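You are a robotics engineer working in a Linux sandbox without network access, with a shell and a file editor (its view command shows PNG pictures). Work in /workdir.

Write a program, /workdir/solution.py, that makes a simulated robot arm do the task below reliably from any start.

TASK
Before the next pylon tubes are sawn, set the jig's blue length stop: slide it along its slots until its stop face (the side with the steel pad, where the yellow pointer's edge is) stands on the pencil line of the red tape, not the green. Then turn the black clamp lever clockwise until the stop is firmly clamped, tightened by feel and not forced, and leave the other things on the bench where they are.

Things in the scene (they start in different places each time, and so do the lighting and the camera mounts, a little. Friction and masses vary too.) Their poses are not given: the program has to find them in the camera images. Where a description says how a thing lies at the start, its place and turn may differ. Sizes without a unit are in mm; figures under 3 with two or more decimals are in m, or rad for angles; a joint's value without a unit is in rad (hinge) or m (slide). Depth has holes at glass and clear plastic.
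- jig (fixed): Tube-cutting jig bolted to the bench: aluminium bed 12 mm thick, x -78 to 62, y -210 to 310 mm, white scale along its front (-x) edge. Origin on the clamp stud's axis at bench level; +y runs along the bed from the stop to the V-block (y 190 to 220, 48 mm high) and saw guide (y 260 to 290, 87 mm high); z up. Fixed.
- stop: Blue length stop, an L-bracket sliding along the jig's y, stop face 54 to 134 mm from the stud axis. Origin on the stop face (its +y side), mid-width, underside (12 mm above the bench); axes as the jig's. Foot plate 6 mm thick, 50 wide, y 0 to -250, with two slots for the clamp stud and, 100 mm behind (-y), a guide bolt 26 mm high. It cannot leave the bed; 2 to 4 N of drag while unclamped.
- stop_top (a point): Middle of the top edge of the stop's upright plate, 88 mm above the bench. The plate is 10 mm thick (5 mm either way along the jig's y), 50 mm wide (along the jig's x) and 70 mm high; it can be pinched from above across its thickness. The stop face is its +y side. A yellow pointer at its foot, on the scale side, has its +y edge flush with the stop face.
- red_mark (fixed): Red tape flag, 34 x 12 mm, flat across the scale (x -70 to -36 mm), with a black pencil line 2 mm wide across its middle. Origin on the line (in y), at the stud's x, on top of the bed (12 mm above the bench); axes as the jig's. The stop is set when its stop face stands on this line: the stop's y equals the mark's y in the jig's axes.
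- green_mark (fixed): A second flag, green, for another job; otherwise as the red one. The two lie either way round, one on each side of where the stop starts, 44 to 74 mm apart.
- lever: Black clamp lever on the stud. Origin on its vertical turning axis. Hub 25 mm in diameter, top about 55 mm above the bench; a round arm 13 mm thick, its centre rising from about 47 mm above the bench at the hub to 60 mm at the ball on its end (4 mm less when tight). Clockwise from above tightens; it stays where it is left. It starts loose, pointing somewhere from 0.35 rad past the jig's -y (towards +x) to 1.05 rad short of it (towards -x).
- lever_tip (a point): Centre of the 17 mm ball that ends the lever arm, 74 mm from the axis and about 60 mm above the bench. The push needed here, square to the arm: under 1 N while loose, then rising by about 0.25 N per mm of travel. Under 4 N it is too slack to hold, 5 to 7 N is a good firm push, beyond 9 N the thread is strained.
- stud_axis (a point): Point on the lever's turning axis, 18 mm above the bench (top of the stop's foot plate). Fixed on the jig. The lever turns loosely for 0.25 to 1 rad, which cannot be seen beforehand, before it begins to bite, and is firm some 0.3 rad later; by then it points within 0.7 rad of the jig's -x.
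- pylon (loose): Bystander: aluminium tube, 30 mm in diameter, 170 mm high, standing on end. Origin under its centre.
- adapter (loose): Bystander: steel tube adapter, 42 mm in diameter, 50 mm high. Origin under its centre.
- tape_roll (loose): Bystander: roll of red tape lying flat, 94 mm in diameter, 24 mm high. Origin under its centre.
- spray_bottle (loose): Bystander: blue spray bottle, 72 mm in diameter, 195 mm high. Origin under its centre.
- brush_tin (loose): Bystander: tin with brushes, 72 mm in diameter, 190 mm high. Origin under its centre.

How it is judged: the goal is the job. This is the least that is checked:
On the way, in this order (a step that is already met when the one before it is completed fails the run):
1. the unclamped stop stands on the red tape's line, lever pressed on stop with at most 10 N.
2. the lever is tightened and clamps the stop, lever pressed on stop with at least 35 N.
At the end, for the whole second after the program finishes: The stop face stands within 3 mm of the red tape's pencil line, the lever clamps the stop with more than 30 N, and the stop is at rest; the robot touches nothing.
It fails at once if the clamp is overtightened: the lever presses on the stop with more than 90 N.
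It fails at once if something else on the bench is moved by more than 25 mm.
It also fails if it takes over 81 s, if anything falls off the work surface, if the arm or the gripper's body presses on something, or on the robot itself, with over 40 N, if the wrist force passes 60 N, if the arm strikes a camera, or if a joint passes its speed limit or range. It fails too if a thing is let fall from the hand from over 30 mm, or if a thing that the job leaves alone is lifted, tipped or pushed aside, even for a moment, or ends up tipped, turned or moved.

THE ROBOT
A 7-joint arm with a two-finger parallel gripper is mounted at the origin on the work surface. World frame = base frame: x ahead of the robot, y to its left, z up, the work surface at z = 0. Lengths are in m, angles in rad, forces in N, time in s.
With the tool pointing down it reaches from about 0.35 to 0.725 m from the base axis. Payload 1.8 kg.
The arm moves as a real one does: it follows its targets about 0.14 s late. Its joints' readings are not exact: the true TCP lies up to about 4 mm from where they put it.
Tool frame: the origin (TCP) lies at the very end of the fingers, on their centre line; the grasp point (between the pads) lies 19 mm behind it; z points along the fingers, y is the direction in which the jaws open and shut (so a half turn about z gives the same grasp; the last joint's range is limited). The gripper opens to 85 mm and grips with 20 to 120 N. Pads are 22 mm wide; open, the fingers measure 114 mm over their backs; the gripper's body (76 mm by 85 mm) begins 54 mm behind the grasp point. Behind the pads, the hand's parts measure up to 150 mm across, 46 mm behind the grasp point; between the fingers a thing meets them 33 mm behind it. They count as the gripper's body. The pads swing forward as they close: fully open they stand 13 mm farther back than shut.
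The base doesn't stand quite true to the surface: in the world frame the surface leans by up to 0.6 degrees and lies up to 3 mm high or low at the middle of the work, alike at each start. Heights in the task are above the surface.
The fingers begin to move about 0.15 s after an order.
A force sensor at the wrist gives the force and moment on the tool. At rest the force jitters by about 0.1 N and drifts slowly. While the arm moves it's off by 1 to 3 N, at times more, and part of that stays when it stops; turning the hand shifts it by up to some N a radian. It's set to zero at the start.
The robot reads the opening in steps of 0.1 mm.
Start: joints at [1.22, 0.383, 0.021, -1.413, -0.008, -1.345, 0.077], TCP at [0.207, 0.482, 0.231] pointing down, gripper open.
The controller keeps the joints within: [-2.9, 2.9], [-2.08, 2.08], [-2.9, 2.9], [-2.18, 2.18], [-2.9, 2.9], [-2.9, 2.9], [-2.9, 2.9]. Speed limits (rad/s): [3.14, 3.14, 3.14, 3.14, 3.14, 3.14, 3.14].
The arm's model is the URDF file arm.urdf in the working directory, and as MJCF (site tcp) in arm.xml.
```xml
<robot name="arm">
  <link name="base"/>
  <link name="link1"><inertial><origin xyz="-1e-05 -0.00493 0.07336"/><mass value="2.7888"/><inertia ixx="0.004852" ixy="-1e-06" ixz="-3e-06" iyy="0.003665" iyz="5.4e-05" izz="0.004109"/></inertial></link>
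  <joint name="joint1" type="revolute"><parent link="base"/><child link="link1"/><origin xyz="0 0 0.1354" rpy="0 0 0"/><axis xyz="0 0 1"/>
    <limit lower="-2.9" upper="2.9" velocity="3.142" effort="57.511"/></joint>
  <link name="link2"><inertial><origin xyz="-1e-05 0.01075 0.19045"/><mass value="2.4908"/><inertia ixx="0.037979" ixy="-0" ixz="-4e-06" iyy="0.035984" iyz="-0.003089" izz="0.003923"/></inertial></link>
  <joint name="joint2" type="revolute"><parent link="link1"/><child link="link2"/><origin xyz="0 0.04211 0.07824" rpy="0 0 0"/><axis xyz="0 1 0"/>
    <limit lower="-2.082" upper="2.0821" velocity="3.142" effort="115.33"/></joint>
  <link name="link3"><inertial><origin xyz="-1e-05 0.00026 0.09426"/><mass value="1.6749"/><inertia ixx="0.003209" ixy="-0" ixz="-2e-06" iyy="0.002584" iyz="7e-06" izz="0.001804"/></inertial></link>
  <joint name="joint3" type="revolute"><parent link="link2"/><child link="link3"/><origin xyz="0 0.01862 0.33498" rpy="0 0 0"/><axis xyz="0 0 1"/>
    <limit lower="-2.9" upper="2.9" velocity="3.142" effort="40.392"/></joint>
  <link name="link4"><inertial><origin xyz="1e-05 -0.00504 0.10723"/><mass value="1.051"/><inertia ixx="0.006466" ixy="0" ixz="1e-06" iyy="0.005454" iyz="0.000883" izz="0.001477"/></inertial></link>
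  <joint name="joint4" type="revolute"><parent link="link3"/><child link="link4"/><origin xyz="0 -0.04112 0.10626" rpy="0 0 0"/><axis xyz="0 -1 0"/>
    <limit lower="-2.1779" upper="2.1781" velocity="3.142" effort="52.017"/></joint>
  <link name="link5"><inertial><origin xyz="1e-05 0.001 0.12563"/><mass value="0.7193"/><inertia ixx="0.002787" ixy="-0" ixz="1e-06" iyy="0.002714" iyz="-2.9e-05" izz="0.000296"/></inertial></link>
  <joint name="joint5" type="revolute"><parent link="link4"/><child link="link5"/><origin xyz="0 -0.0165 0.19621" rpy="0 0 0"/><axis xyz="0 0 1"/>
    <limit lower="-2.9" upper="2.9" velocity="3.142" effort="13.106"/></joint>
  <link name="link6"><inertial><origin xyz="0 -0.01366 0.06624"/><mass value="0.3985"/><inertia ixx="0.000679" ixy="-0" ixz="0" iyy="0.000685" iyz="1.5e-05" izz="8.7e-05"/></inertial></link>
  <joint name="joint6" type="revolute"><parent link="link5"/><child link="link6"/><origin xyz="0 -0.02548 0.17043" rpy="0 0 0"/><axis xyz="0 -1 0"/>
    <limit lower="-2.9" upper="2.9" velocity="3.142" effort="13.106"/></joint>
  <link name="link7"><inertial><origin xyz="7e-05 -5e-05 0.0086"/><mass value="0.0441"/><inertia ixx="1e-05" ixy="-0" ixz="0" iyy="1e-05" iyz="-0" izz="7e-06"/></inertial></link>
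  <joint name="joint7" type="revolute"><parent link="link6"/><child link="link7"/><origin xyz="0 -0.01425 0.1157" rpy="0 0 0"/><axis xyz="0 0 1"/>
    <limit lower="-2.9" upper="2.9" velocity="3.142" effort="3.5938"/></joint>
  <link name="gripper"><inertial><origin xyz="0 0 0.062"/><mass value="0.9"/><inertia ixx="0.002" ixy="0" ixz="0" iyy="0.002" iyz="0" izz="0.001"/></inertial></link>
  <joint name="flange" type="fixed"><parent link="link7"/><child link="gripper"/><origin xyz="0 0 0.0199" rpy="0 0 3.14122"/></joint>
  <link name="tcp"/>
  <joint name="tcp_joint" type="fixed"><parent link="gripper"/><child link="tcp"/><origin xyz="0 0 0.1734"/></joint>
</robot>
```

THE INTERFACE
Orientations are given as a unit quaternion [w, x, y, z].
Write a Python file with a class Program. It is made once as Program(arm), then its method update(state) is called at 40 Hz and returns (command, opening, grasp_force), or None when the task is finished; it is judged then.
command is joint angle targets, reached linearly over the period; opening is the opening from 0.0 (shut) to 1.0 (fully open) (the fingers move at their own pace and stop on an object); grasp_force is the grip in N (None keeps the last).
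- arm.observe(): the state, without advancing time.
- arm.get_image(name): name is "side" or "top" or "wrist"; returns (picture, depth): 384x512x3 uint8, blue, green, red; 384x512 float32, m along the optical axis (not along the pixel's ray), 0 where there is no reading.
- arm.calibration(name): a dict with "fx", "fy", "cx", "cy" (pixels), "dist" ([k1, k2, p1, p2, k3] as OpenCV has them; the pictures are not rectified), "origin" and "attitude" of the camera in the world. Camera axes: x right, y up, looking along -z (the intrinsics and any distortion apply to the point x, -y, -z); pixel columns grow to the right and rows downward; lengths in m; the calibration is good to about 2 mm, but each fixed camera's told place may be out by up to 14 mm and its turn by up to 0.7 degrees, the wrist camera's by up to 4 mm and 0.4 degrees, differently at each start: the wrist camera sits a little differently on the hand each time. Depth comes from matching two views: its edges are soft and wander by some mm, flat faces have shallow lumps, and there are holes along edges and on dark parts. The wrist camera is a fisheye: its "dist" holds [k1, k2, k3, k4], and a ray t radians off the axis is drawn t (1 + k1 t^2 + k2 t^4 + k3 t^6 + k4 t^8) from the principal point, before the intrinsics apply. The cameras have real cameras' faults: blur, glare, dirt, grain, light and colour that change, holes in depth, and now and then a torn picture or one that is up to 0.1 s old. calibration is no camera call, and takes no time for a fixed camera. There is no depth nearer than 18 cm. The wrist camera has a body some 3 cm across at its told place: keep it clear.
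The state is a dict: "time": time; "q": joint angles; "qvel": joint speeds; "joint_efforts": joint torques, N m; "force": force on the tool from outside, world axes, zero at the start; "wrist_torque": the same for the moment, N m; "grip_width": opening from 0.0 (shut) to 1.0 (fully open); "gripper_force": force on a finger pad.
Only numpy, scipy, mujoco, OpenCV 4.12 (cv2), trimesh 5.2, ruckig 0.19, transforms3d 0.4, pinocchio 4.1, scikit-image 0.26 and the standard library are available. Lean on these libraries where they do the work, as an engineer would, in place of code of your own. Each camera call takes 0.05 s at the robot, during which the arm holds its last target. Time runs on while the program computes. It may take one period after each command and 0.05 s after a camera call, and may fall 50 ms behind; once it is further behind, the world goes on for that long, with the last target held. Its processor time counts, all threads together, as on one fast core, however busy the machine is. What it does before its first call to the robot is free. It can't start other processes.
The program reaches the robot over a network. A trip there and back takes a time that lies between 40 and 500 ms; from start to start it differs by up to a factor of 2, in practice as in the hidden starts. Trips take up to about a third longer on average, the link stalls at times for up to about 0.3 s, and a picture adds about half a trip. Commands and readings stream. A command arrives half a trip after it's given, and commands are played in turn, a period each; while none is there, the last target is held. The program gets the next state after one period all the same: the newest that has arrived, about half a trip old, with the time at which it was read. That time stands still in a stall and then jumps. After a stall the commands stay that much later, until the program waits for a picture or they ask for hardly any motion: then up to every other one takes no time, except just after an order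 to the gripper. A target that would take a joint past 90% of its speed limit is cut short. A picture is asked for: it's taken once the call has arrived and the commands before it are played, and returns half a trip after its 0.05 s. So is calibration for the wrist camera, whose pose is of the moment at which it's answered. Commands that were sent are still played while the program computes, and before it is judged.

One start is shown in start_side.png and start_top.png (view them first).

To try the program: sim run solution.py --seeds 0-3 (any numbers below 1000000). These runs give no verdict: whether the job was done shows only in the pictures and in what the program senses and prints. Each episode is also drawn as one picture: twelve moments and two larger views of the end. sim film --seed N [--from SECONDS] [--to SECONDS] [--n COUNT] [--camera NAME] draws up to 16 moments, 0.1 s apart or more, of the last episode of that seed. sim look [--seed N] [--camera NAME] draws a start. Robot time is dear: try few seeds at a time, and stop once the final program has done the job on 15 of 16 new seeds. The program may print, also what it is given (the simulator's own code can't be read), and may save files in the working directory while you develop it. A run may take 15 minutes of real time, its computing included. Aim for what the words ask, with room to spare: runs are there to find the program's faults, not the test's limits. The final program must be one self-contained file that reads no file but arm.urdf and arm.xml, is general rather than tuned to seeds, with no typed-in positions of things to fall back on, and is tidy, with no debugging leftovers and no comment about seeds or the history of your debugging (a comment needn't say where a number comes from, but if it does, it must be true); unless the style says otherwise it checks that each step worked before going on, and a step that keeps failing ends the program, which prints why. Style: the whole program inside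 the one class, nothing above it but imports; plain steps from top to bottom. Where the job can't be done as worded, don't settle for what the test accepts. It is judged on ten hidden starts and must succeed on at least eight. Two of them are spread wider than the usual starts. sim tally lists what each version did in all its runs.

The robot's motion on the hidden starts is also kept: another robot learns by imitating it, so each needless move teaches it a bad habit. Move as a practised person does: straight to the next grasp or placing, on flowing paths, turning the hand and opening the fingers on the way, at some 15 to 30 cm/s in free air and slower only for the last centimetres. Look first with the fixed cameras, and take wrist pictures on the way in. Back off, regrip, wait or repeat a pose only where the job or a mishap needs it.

View /workdir/start_side.png

View /workdir/start_top.png

```bash
cd /workdir; ls -la; cat arm.xml; sim --help; sim run --help; nproc
```

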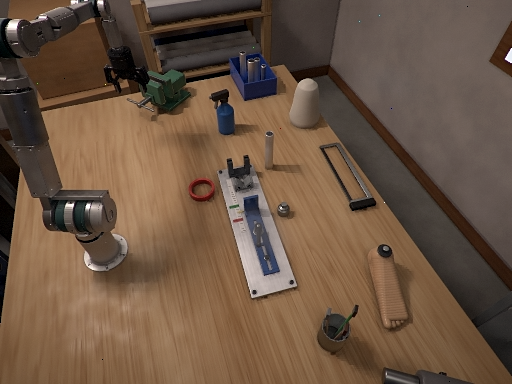

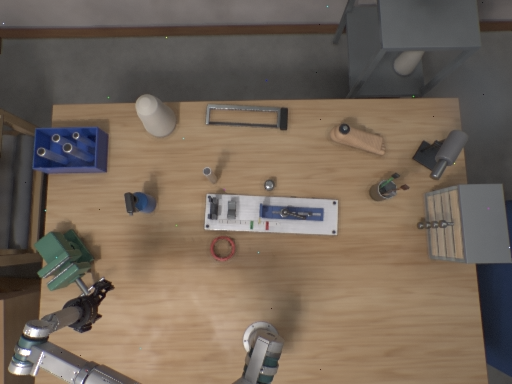

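```text
total 508
drwxr-xr-x  3 agent agent   4096 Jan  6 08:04 .
drwxr-xr-x 23 root  root    4096 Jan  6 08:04 ..
-rw-r--r--  1 agent agent   3451 Jan  1  1970 arm.urdf
-rw-r--r--  1 agent agent   2390 Jan  1  1970 arm.xml
drwxr-xr-x  2 agent agent   4096 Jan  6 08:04 pics
-rw-r--r--  1 agent agent 274240 Jan  1  1970 start_side.png
-rw-r--r--  1 agent agent 221427 Jan  1  1970 start_top.png
<mujoco model="arm">
  <compiler angle="radian" eulerseq="XYZ"/>
  <worldbody>
    <body name="link1" pos="0 0 0.1354" euler="0 0 0">
      <joint name="joint1" axis="0 0 1" range="-2.9 2.9" armature="0.254"/>
      <inertial pos="-1e-05 -0.00493 0.07336" mass="2.7888" fullinertia="0.004852 0.003665 0.004109 -1e-06 -3e-06 5.4e-05"/>
      <body name="link2" pos="0 0.04211 0.07824" euler="0 0 0">
        <joint name="joint2" axis="0 1 0" range="-2.082 2.0821" armature="0.477"/>
        <inertial pos="-1e-05 0.01075 0.19045" mass="2.4908" fullinertia="0.037979 0.035984 0.003923 -0 -4e-06 -0.003089"/>
        <body name="link3" pos="0 0.01862 0.33498" euler="0 0 0">
          <joint name="joint3" axis="0 0 1" range="-2.9 2.9" armature="0.111"/>
          <inertial pos="-1e-05 0.00026 0.09426" mass="1.6749" fullinertia="0.003209 0.002584 0.001804 -0 -2e-06 7e-06"/>
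          <body name="link4" pos="0 -0.04112 0.10626" euler="0 0 0">
            <joint name="joint4" axis="0 -1 0" range="-2.1779 2.1781" armature="0.12"/>
            <inertial pos="1e-05 -0.00504 0.10723" mass="1.051" fullinertia="0.006466 0.005454 0.001477 0 1e-06 0.000883"/>
            <body name="link5" pos="0 -0.0165 0.19621" euler="0 0 0">
              <joint name="joint5" axis="0 0 1" range="-2.9 2.9" armature="0.0252"/>
              <inertial pos="1e-05 0.001 0.12563" mass="0.7193" fullinertia="0.002787 0.002714 0.000296 -0 1e-06 -2.9e-05"/>
              <body name="link6" pos="0 -0.02548 0.17043" euler="0 0 0">
                <joint name="joint6" axis="0 -1 0" range="-2.9 2.9" armature="0.0246"/>
                <inertial pos="0 -0.01366 0.06624" mass="0.3985" fullinertia="0.000679 0.000685 8.7e-05 -0 0 1.5e-05"/>
                <body name="link7" pos="0 -0.01425 0.1157" euler="0 0 0">
                  <joint name="joint7" axis="0 0 1" range="-2.9 2.9" armature="0.00252"/>
                  <inertial pos="7e-05 -5e-05 0.0086" mass="0.0441" fullinertia="1e-05 1e-05 7e-06 -0 0 -0"/>
                  <body name="gripper" pos="0 0 0.0199" euler="0 0 3.14122">
                    <inertial pos="0 0 0.062" mass="0.9" diaginertia="0.002 0.002 0.001"/>
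                    <site name="tcp" pos="0 0 0.1734"/>
                  </body>
                </body>
              </body>
            </body>
          </body>
        </body>
      </body>
    </body>
  </worldbody>
</mujoco>usage: sim [-h] {run,look,film,tally} ...

positional arguments:
  {run,look,film,tally}

options:
  -h, --help            show this help message and exit
usage: sim run [-h] [--seeds SEEDS] [--film] program

positional arguments:
  program

options:
  -h, --help     show this help message and exit
  --seeds SEEDS
  --film
4
```

```bash
cd /workdir; mkdir -p dev data; cat > dev/grab.py <<'E'
import numpy as np, pickle, time, os, glob
class Program:
    def __init__(s, arm):
        s.arm=arm; s.n=0
    def update(s, st):
        a=s.arm; d={}
        print(st)
        for n in ['top','side','wrist']:
            t=a.observe()['time']
            d[n]=(a.get_image(n),a.calibration(n)); print(n,t,a.observe()['time'],d[n][1])
        d['st']=st
        k=len(glob.glob('/workdir/data/g*.pkl'))
        pickle.dump(d,open(f'/workdir/data/g{k}.pkl','wb'))
        return None
E
sim run dev/grab.py --seeds 0-3; ls data pics; sim look --help; sim film --help; sim tally
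```

```text
seed 0: ran (1.78 s)
  peaks (forces smoothed over 0.04 s; joint_speed as a share of its limit): {'wrist_N': 0.25, 'joint_speed': 0.01}
  printed:
    {'time': 0.0, 'q': array([ 1.22287685,  0.3833488 ,  0.02602944, -1.41730464, -0.00180139,
           -1.34276056,  0.07168186]), 'qvel': array([-2.71367042e-04,  1.09532303e-03,  5.07545738e-04, -6.77196181e-05,
            1.12467636e-02,  6.24439051e-05, -5.55465562e-05]), 'joint_efforts': array([-3.97387352e-01, -2.23748138e+01, -8.20636086e-01,  7.37763130e+00,
           -3.96544502e-01, -3.81297973e-02,  1.58338065e-02]), 'force': array([0., 0., 0.]), 'wrist_torque': array([-0.00285796, -0.00184863, -0.00429883]), 'gripper_force': 0.0, 'grip_width': 1.0001405152224825}
    top 0.0 0.1167 {'fx': 313.704, 'fy': 313.30400000000003, 'cx': 260.084, 'cy': 197.78, 'dist': array([-0.04974,  0.06047,  0.00043,  0.00074, -0.02034]), 'origin': array([ 0.4054133 , -0.00807974,  1.21513568]), 'attitude': array([-0.7013    , -0.04089547,  0.04230049,  0.71043405])}
    side 0.1167 0.2417 {'fx': 345.12, 'fy': 344.74666666666667, 'cx': 263.21733333333333, 'cy': 191.98, 'dist': array([-5.457e-02,  6.415e-02,  2.800e-04, -1.000e-05, -2.073e-02]), 'origin': array([ 0.29395208, -0.69187996,  0.95109323]), 'attitude': array([ 0.92696726,  0.3338188 , -0.05459814, -0.16222133])}
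    wrist 0.2417 0.4583 {'fx': 189.64000000000001, 'fy': 190.08, 'cx': 255.5, 'cy': 191.5, 'dist': array([0.3497, 0.0012, 0.    , 0.    ]), 'origin': array([0.23997298, 0.5517005 , 0.37295279]), 'attitude': array([ 0.96911166, -0.14930886,  0.0342891 , -0.19327109])}
seed 1: ran (1.85 s)
  peaks (forces smoothed over 0.04 s; joint_speed as a share of its limit): {'wrist_N': 0.25, 'joint_speed': 0.01}
  printed:
    {'time': 0.0, 'q': array([ 1.22290066,  0.38337062,  0.02599624, -1.41732834, -0.00179466,
           -1.34269758,  0.0716348 ]), 'qvel': array([-0.00012299,  0.00147214,  0.00244335,  0.00081004,  0.01137413,
           -0.00070773,  0.00023514]), 'joint_efforts': array([-3.95084000e-01, -2.23576747e+01, -8.12396683e-01,  7.39803351e+00,
           -3.81277186e-01, -3.15471717e-02,  1.55654539e-02]), 'force': array([0., 0., 0.]), 'wrist_torque': array([ 0.00424213, -0.00970579,  0.00287156]), 'gripper_force': 0.0, 'grip_width': 1.0001405152224825}
    top 0.0 0.125 {'fx': 313.704, 'fy': 313.30400000000003, 'cx': 260.084, 'cy': 197.78, 'dist': array([-0.04974,  0.06047,  0.00043,  0.00074, -0.02034]), 'origin': array([0.3780945 , 0.00551056, 1.22999579]), 'attitude': array([-0.6984477 , -0.04768979,  0.04242361,  0.71280905])}
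    side 0.125 0.2833 {'fx': 345.12, 'fy': 344.74666666666667, 'cx': 263.21733333333333, 'cy': 191.98, 'dist': array([-5.457e-02,  6.415e-02,  2.800e-04, -1.000e-05, -2.073e-02]), 'origin': array([ 0.29382669, -0.67838487,  0.96647585]), 'attitude': array([ 0.92613823,  0.32796748, -0.04989138, -0.17948859])}
    wrist 0.2833 0.5167 {'fx': 189.64000000000001, 'fy': 190.08, 'cx': 255.5, 'cy': 191.5, 'dist': array([0.3497, 0.0012, 0.    , 0.    ]), 'origin': array([0.24011556, 0.55165051, 0.37300121]), 'attitude': array([ 0.96911308, -0.14934155,  0.03396676, -0.19329561])}
seed 2: ran (1.9 s)
  peaks (forces smoothed over 0.04 s; joint_speed as a share of its limit): {'wrist_N': 0.25, 'joint_speed': 0.01}
  printed:
    {'time': 0.0, 'q': array([ 1.22293271,  0.38337144,  0.02601155, -1.41730686, -0.00182056,
           -1.34267848,  0.07165066]), 'qvel': array([ 1.37577046e-03,  1.87696504e-03,  1.95590798e-03, -8.07423967e-04,
            1.12488735e-02, -1.22544122e-03, -7.84990227e-05]), 'joint_efforts': array([-3.97696548e-01, -2.23734064e+01, -8.38012463e-01,  7.37744435e+00,
           -3.91849056e-01, -3.69665891e-02, -2.70486903e-03]), 'force': array([0., 0., 0.]), 'wrist_torque': array([ 0.00106836,  0.00557373, -0.00303566]), 'gripper_force': 0.0, 'grip_width': 1.0001405152224825}
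    top 0.0 0.1333 {'fx': 313.704, 'fy': 313.30400000000003, 'cx': 260.084, 'cy': 197.78, 'dist': array([-0.04974,  0.06047,  0.00043,  0.00074, -0.02034]), 'origin': array([0.39661524, 0.01863798, 1.24414327]), 'attitude': array([ 0.71088481,  0.03625085, -0.05288728, -0.70037961])}
    side 0.1333 0.3 {'fx': 345.12, 'fy': 344.74666666666667, 'cx': 263.21733333333333, 'cy': 191.98, 'dist': array([-5.457e-02,  6.415e-02,  2.800e-04, -1.000e-05, -2.073e-02]), 'origin': array([ 0.29244101, -0.66952858,  0.98965671]), 'attitude': array([ 0.92940835,  0.31970922, -0.06331565, -0.17313945])}
    wrist 0.3 0.5583 {'fx': 189.64000000000001, 'fy': 190.08, 'cx': 255.5, 'cy': 191.5, 'dist': array([0.3497, 0.0012, 0.    , 0.    ]), 'origin': array([0.24012749, 0.55164535, 0.37300179]), 'attitude': array([ 0.96911174, -0.14934324,  0.03396488, -0.19330137])}
seed 3: ran (1.77 s)
  peaks (forces smoothed over 0.04 s; joint_speed as a share of its limit): {'wrist_N': 0.25, 'joint_speed': 0.01}
  printed:
    {'time': 0.0, 'q': array([ 1.22290962,  0.38336715,  0.02598777, -1.41730957, -0.00176262,
           -1.34271013,  0.07165817]), 'qvel': array([ 0.00084614,  0.00207722,  0.00114762, -0.00057118,  0.0107573 ,
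           -0.00209526, -0.00021082]), 'joint_efforts': array([-3.80295867e-01, -2.23660874e+01, -8.29064314e-01,  7.36179200e+00,
           -3.92294642e-01, -2.70186097e-02,  1.91424630e-02]), 'force': array([0., 0., 0.]), 'wrist_torque': array([-0.00282332, -0.00392492, -0.00600189]), 'gripper_force': 0.0, 'grip_width': 1.0001405152224825}
    top 0.0 0.1167 {'fx': 313.704, 'fy': 313.30400000000003, 'cx': 260.084, 'cy': 197.78, 'dist': array([-0.04974,  0.06047,  0.00043,  0.00074, -0.02034]), 'origin': array([0.40870961, 0.00233788, 1.24329695]), 'attitude': array([ 0.71457818,  0.03436027, -0.03099118, -0.6980236 ])}
    side 0.1167 0.25 {'fx': 345.12, 'fy': 344.74666666666667, 'cx': 263.21733333333333, 'cy': 191.98, 'dist': array([-5.457e-02,  6.415e-02,  2.800e-04, -1.000e-05, -2.073e-02]), 'origin': array([ 0.27334484, -0.66035731,  0.9556804 ]), 'attitude': array([ 0.92819913,  0.32422255, -0.06371199, -0.1710757 ])}
    wrist 0.25 0.4417 {'fx': 189.64000000000001, 'fy': 190.08, 'cx': 255.5, 'cy': 191.5, 'dist': array([0.3497, 0.0012, 0.    , 0.    ]), 'origin': array([0.23997509, 0.5516979 , 0.3729543 ]), 'attitude': array([ 0.96911166, -0.14930886,  0.0342891 , -0.19327109])}
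4 run
data:
g0.pkl
g1.pkl
g2.pkl
g3.pkl

pics:
usage: sim look [-h] [--seed SEED] [--camera CAMERA]

options:
  -h, --help       show this help message and exit
  --seed SEED
  --camera CAMERA
usage: sim film [-h] [--seed SEED] [--from START] [--to STOP] [--n N]
                [--camera CAMERA]

options:
  -h, --help       show this help message and exit
  --seed SEED
  --from START
  --to STOP
  --n N
  --camera CAMERA
version 1, dev/grab.py: 4 runs, on seeds 0-3; peak wrist force 0 N, highest fall 0 mm, largest shift of a thing to be left alone 0 mm
The program as it stands hasn't run.
```

```bash
cd /workdir; cat > dev/v.py <<'E'
import pickle,cv2,numpy as np
rows=[]
for k in range(4):
    d=pickle.load(open(f'data/g{k}.pkl','rb'))
    (im,dp),c=d['top']
    a=cv2.resize(im[150:280,170:370],None,fx=4,fy=4,interpolation=cv2.INTER_CUBIC)
    dd=dp[150:280,170:370]; m=np.median(dd)
    b=cv2.applyColorMap(np.clip((m+.03-dd)/.13*255,0,255).astype('uint8'),cv2.COLORMAP_JET); b[dd==0]=0
    rows.append(np.hstack([a,cv2.resize(b,None,fx=4,fy=4,interpolation=cv2.INTER_NEAREST)]))
cv2.imwrite('pics/a.png',np.vstack(rows))
d=pickle.load(open('data/g0.pkl','rb'))
cv2.imwrite('pics/b.png',cv2.resize(d['wrist'][0][0],None,fx=2,fy=2))
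E
python dev/v.py; sim look --seed 0; ls pics
```

View /workdir/pics/a.png

View /workdir/pics/b.png

```text
picture: /workdir/pics/look_1.png
a.png
b.png
look_1.png
```

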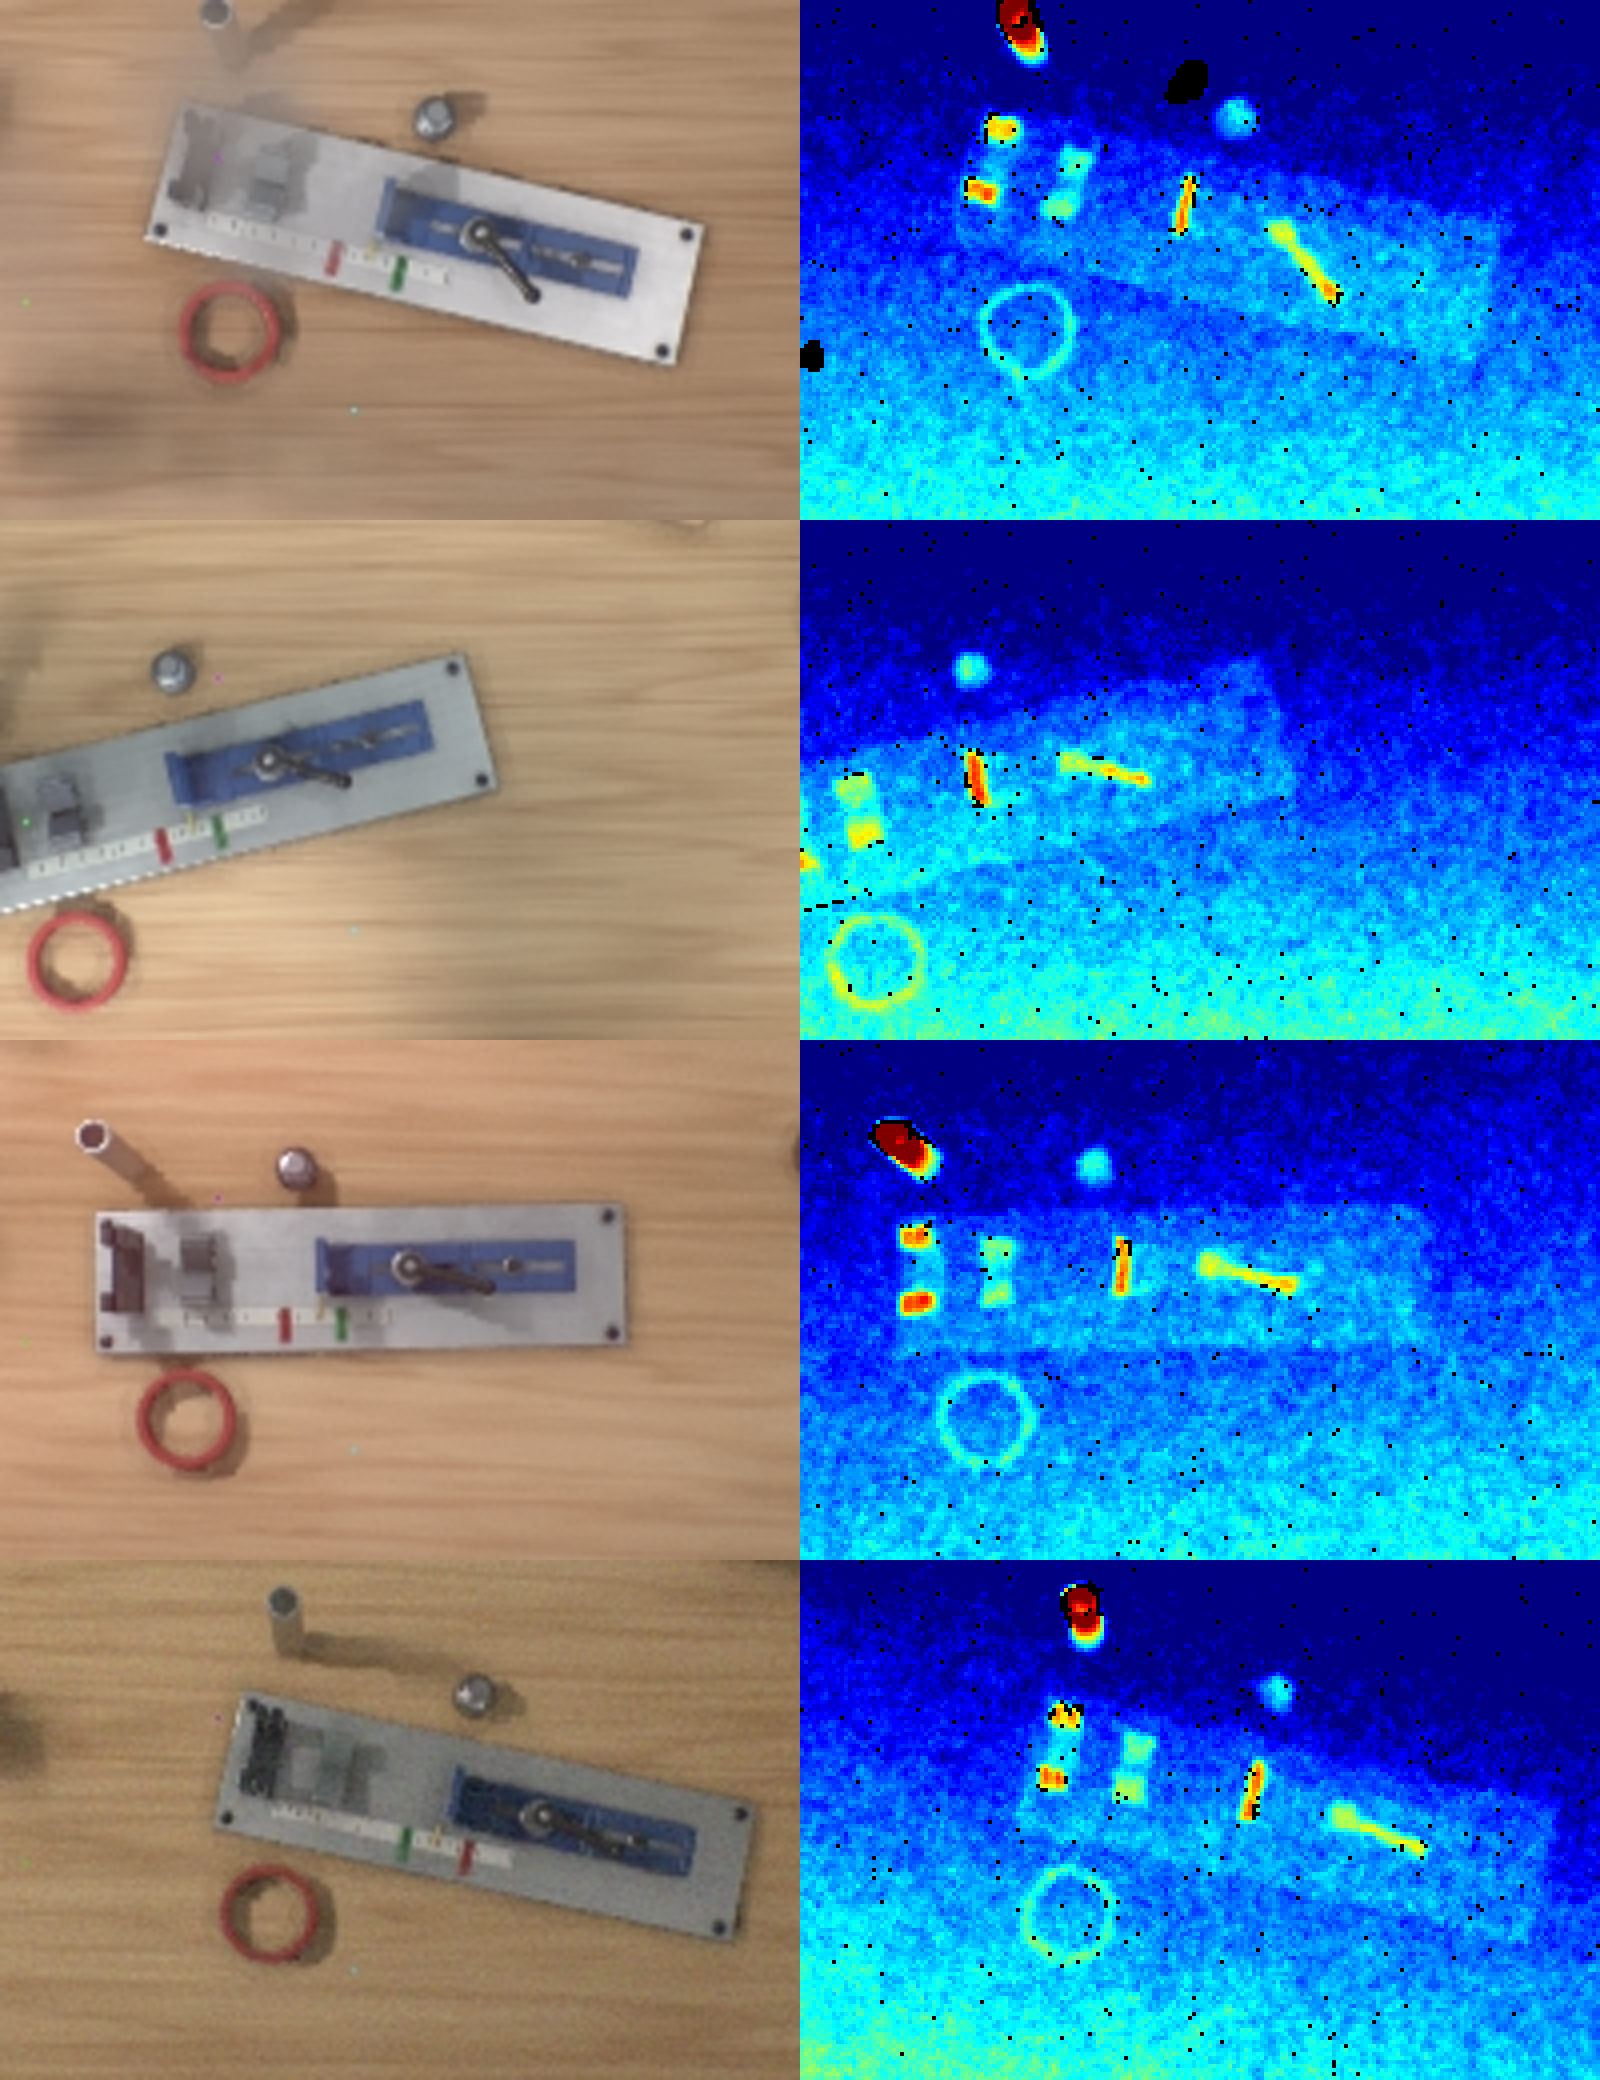

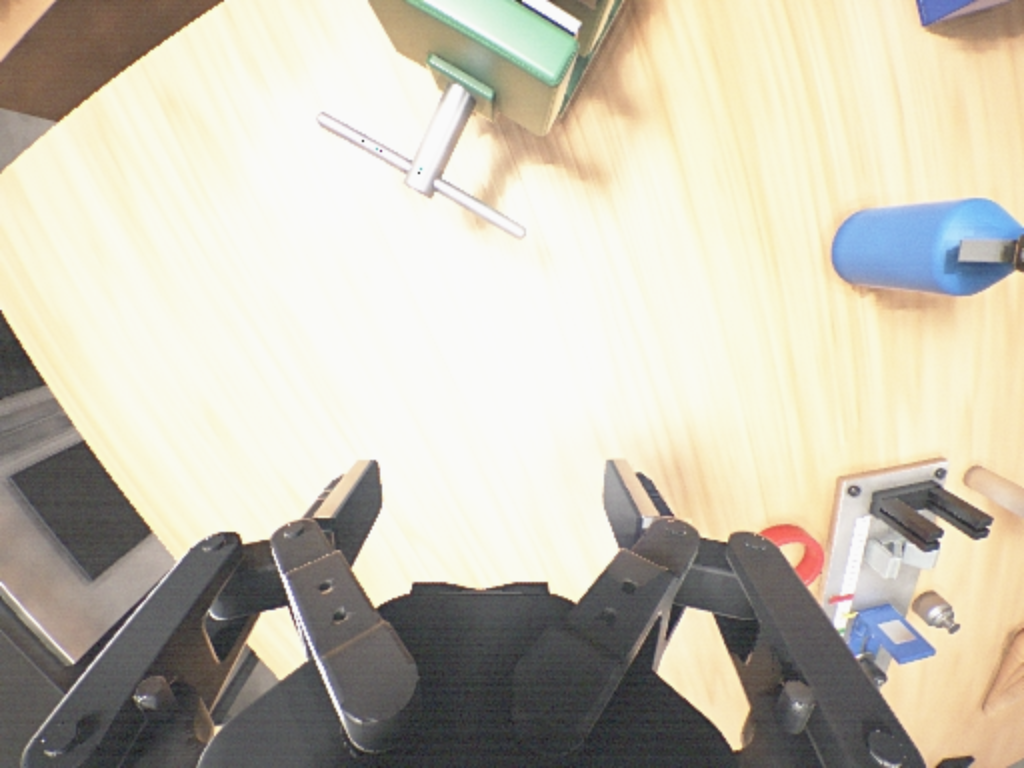

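```bash
cd /workdir; cat > dev/k.py <<'E'
import pickle,cv2,numpy as np,mujoco
from scipy.spatial.transform import Rotation as Ro
np.set_printoptions(precision=4,suppress=True)
m=mujoco.MjModel.from_xml_path('arm.xml');D=mujoco.MjData(m)
rows=[]
for k in range(4):
    d=pickle.load(open(f'data/g{k}.pkl','rb'))
    D.qpos[:]=d['st']['q'];mujoco.mj_kinematics(m,D)
    p=D.site_xpos[0];R=D.site_xmat[0].reshape(3,3)
    c=d['wrist'][1];Rc=Ro.from_quat(c['attitude'],scalar_first=True).as_matrix()
    if k==0: print(p,R,R.T@(c['origin']-p),R.T@Rc,sep='\n')
    row=[]
    for n in ['top','side']:
        (im,dp),c=d[n]
        Rc=Ro.from_quat(c['attitude'],scalar_first=True).as_matrix()@np.diag([1,-1,-1])
        K=np.array([[c['fx'],0,c['cx']],[0,c['fy'],c['cy']],[0,0,1]])
        X,Y=np.meshgrid(np.arange(.2,.9,.002),np.arange(-.55,.65,.002),indexing='ij')
        P=np.stack([X,Y,X*0+.015],-1).reshape(-1,3)
        uv=cv2.projectPoints((P-c['origin'])@Rc,np.zeros(3),np.zeros(3),K,c['dist'])[0].reshape(*X.shape,2).astype('f4')
        o=cv2.remap(im,uv,None,cv2.INTER_LINEAR)
        f=o.astype('f4')+8
        l=np.log(f[...,0]/f[...,2])
        row+=[o]
        if n=='top': row+=[cv2.applyColorMap(np.clip((l+1)*127,0,255).astype('u1'),cv2.COLORMAP_JET)]
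    rows.append(np.hstack(row))
cv2.imwrite('pics/a.png',np.vstack(rows))
E
python dev/k.py
```

View /workdir/pics/a.png

```text
[0.2018 0.4839 0.2295]
[[ 0.3845  0.9231 -0.0081]
 [ 0.9231 -0.3845  0.0009]
 [-0.0023 -0.0078 -1.    ]]
[ 0.077   0.0081 -0.1437]
[[-0.0004  0.9538  0.3005]
 [ 1.      0.0001  0.001 ]
 [ 0.0009  0.3005 -0.9538]]
```

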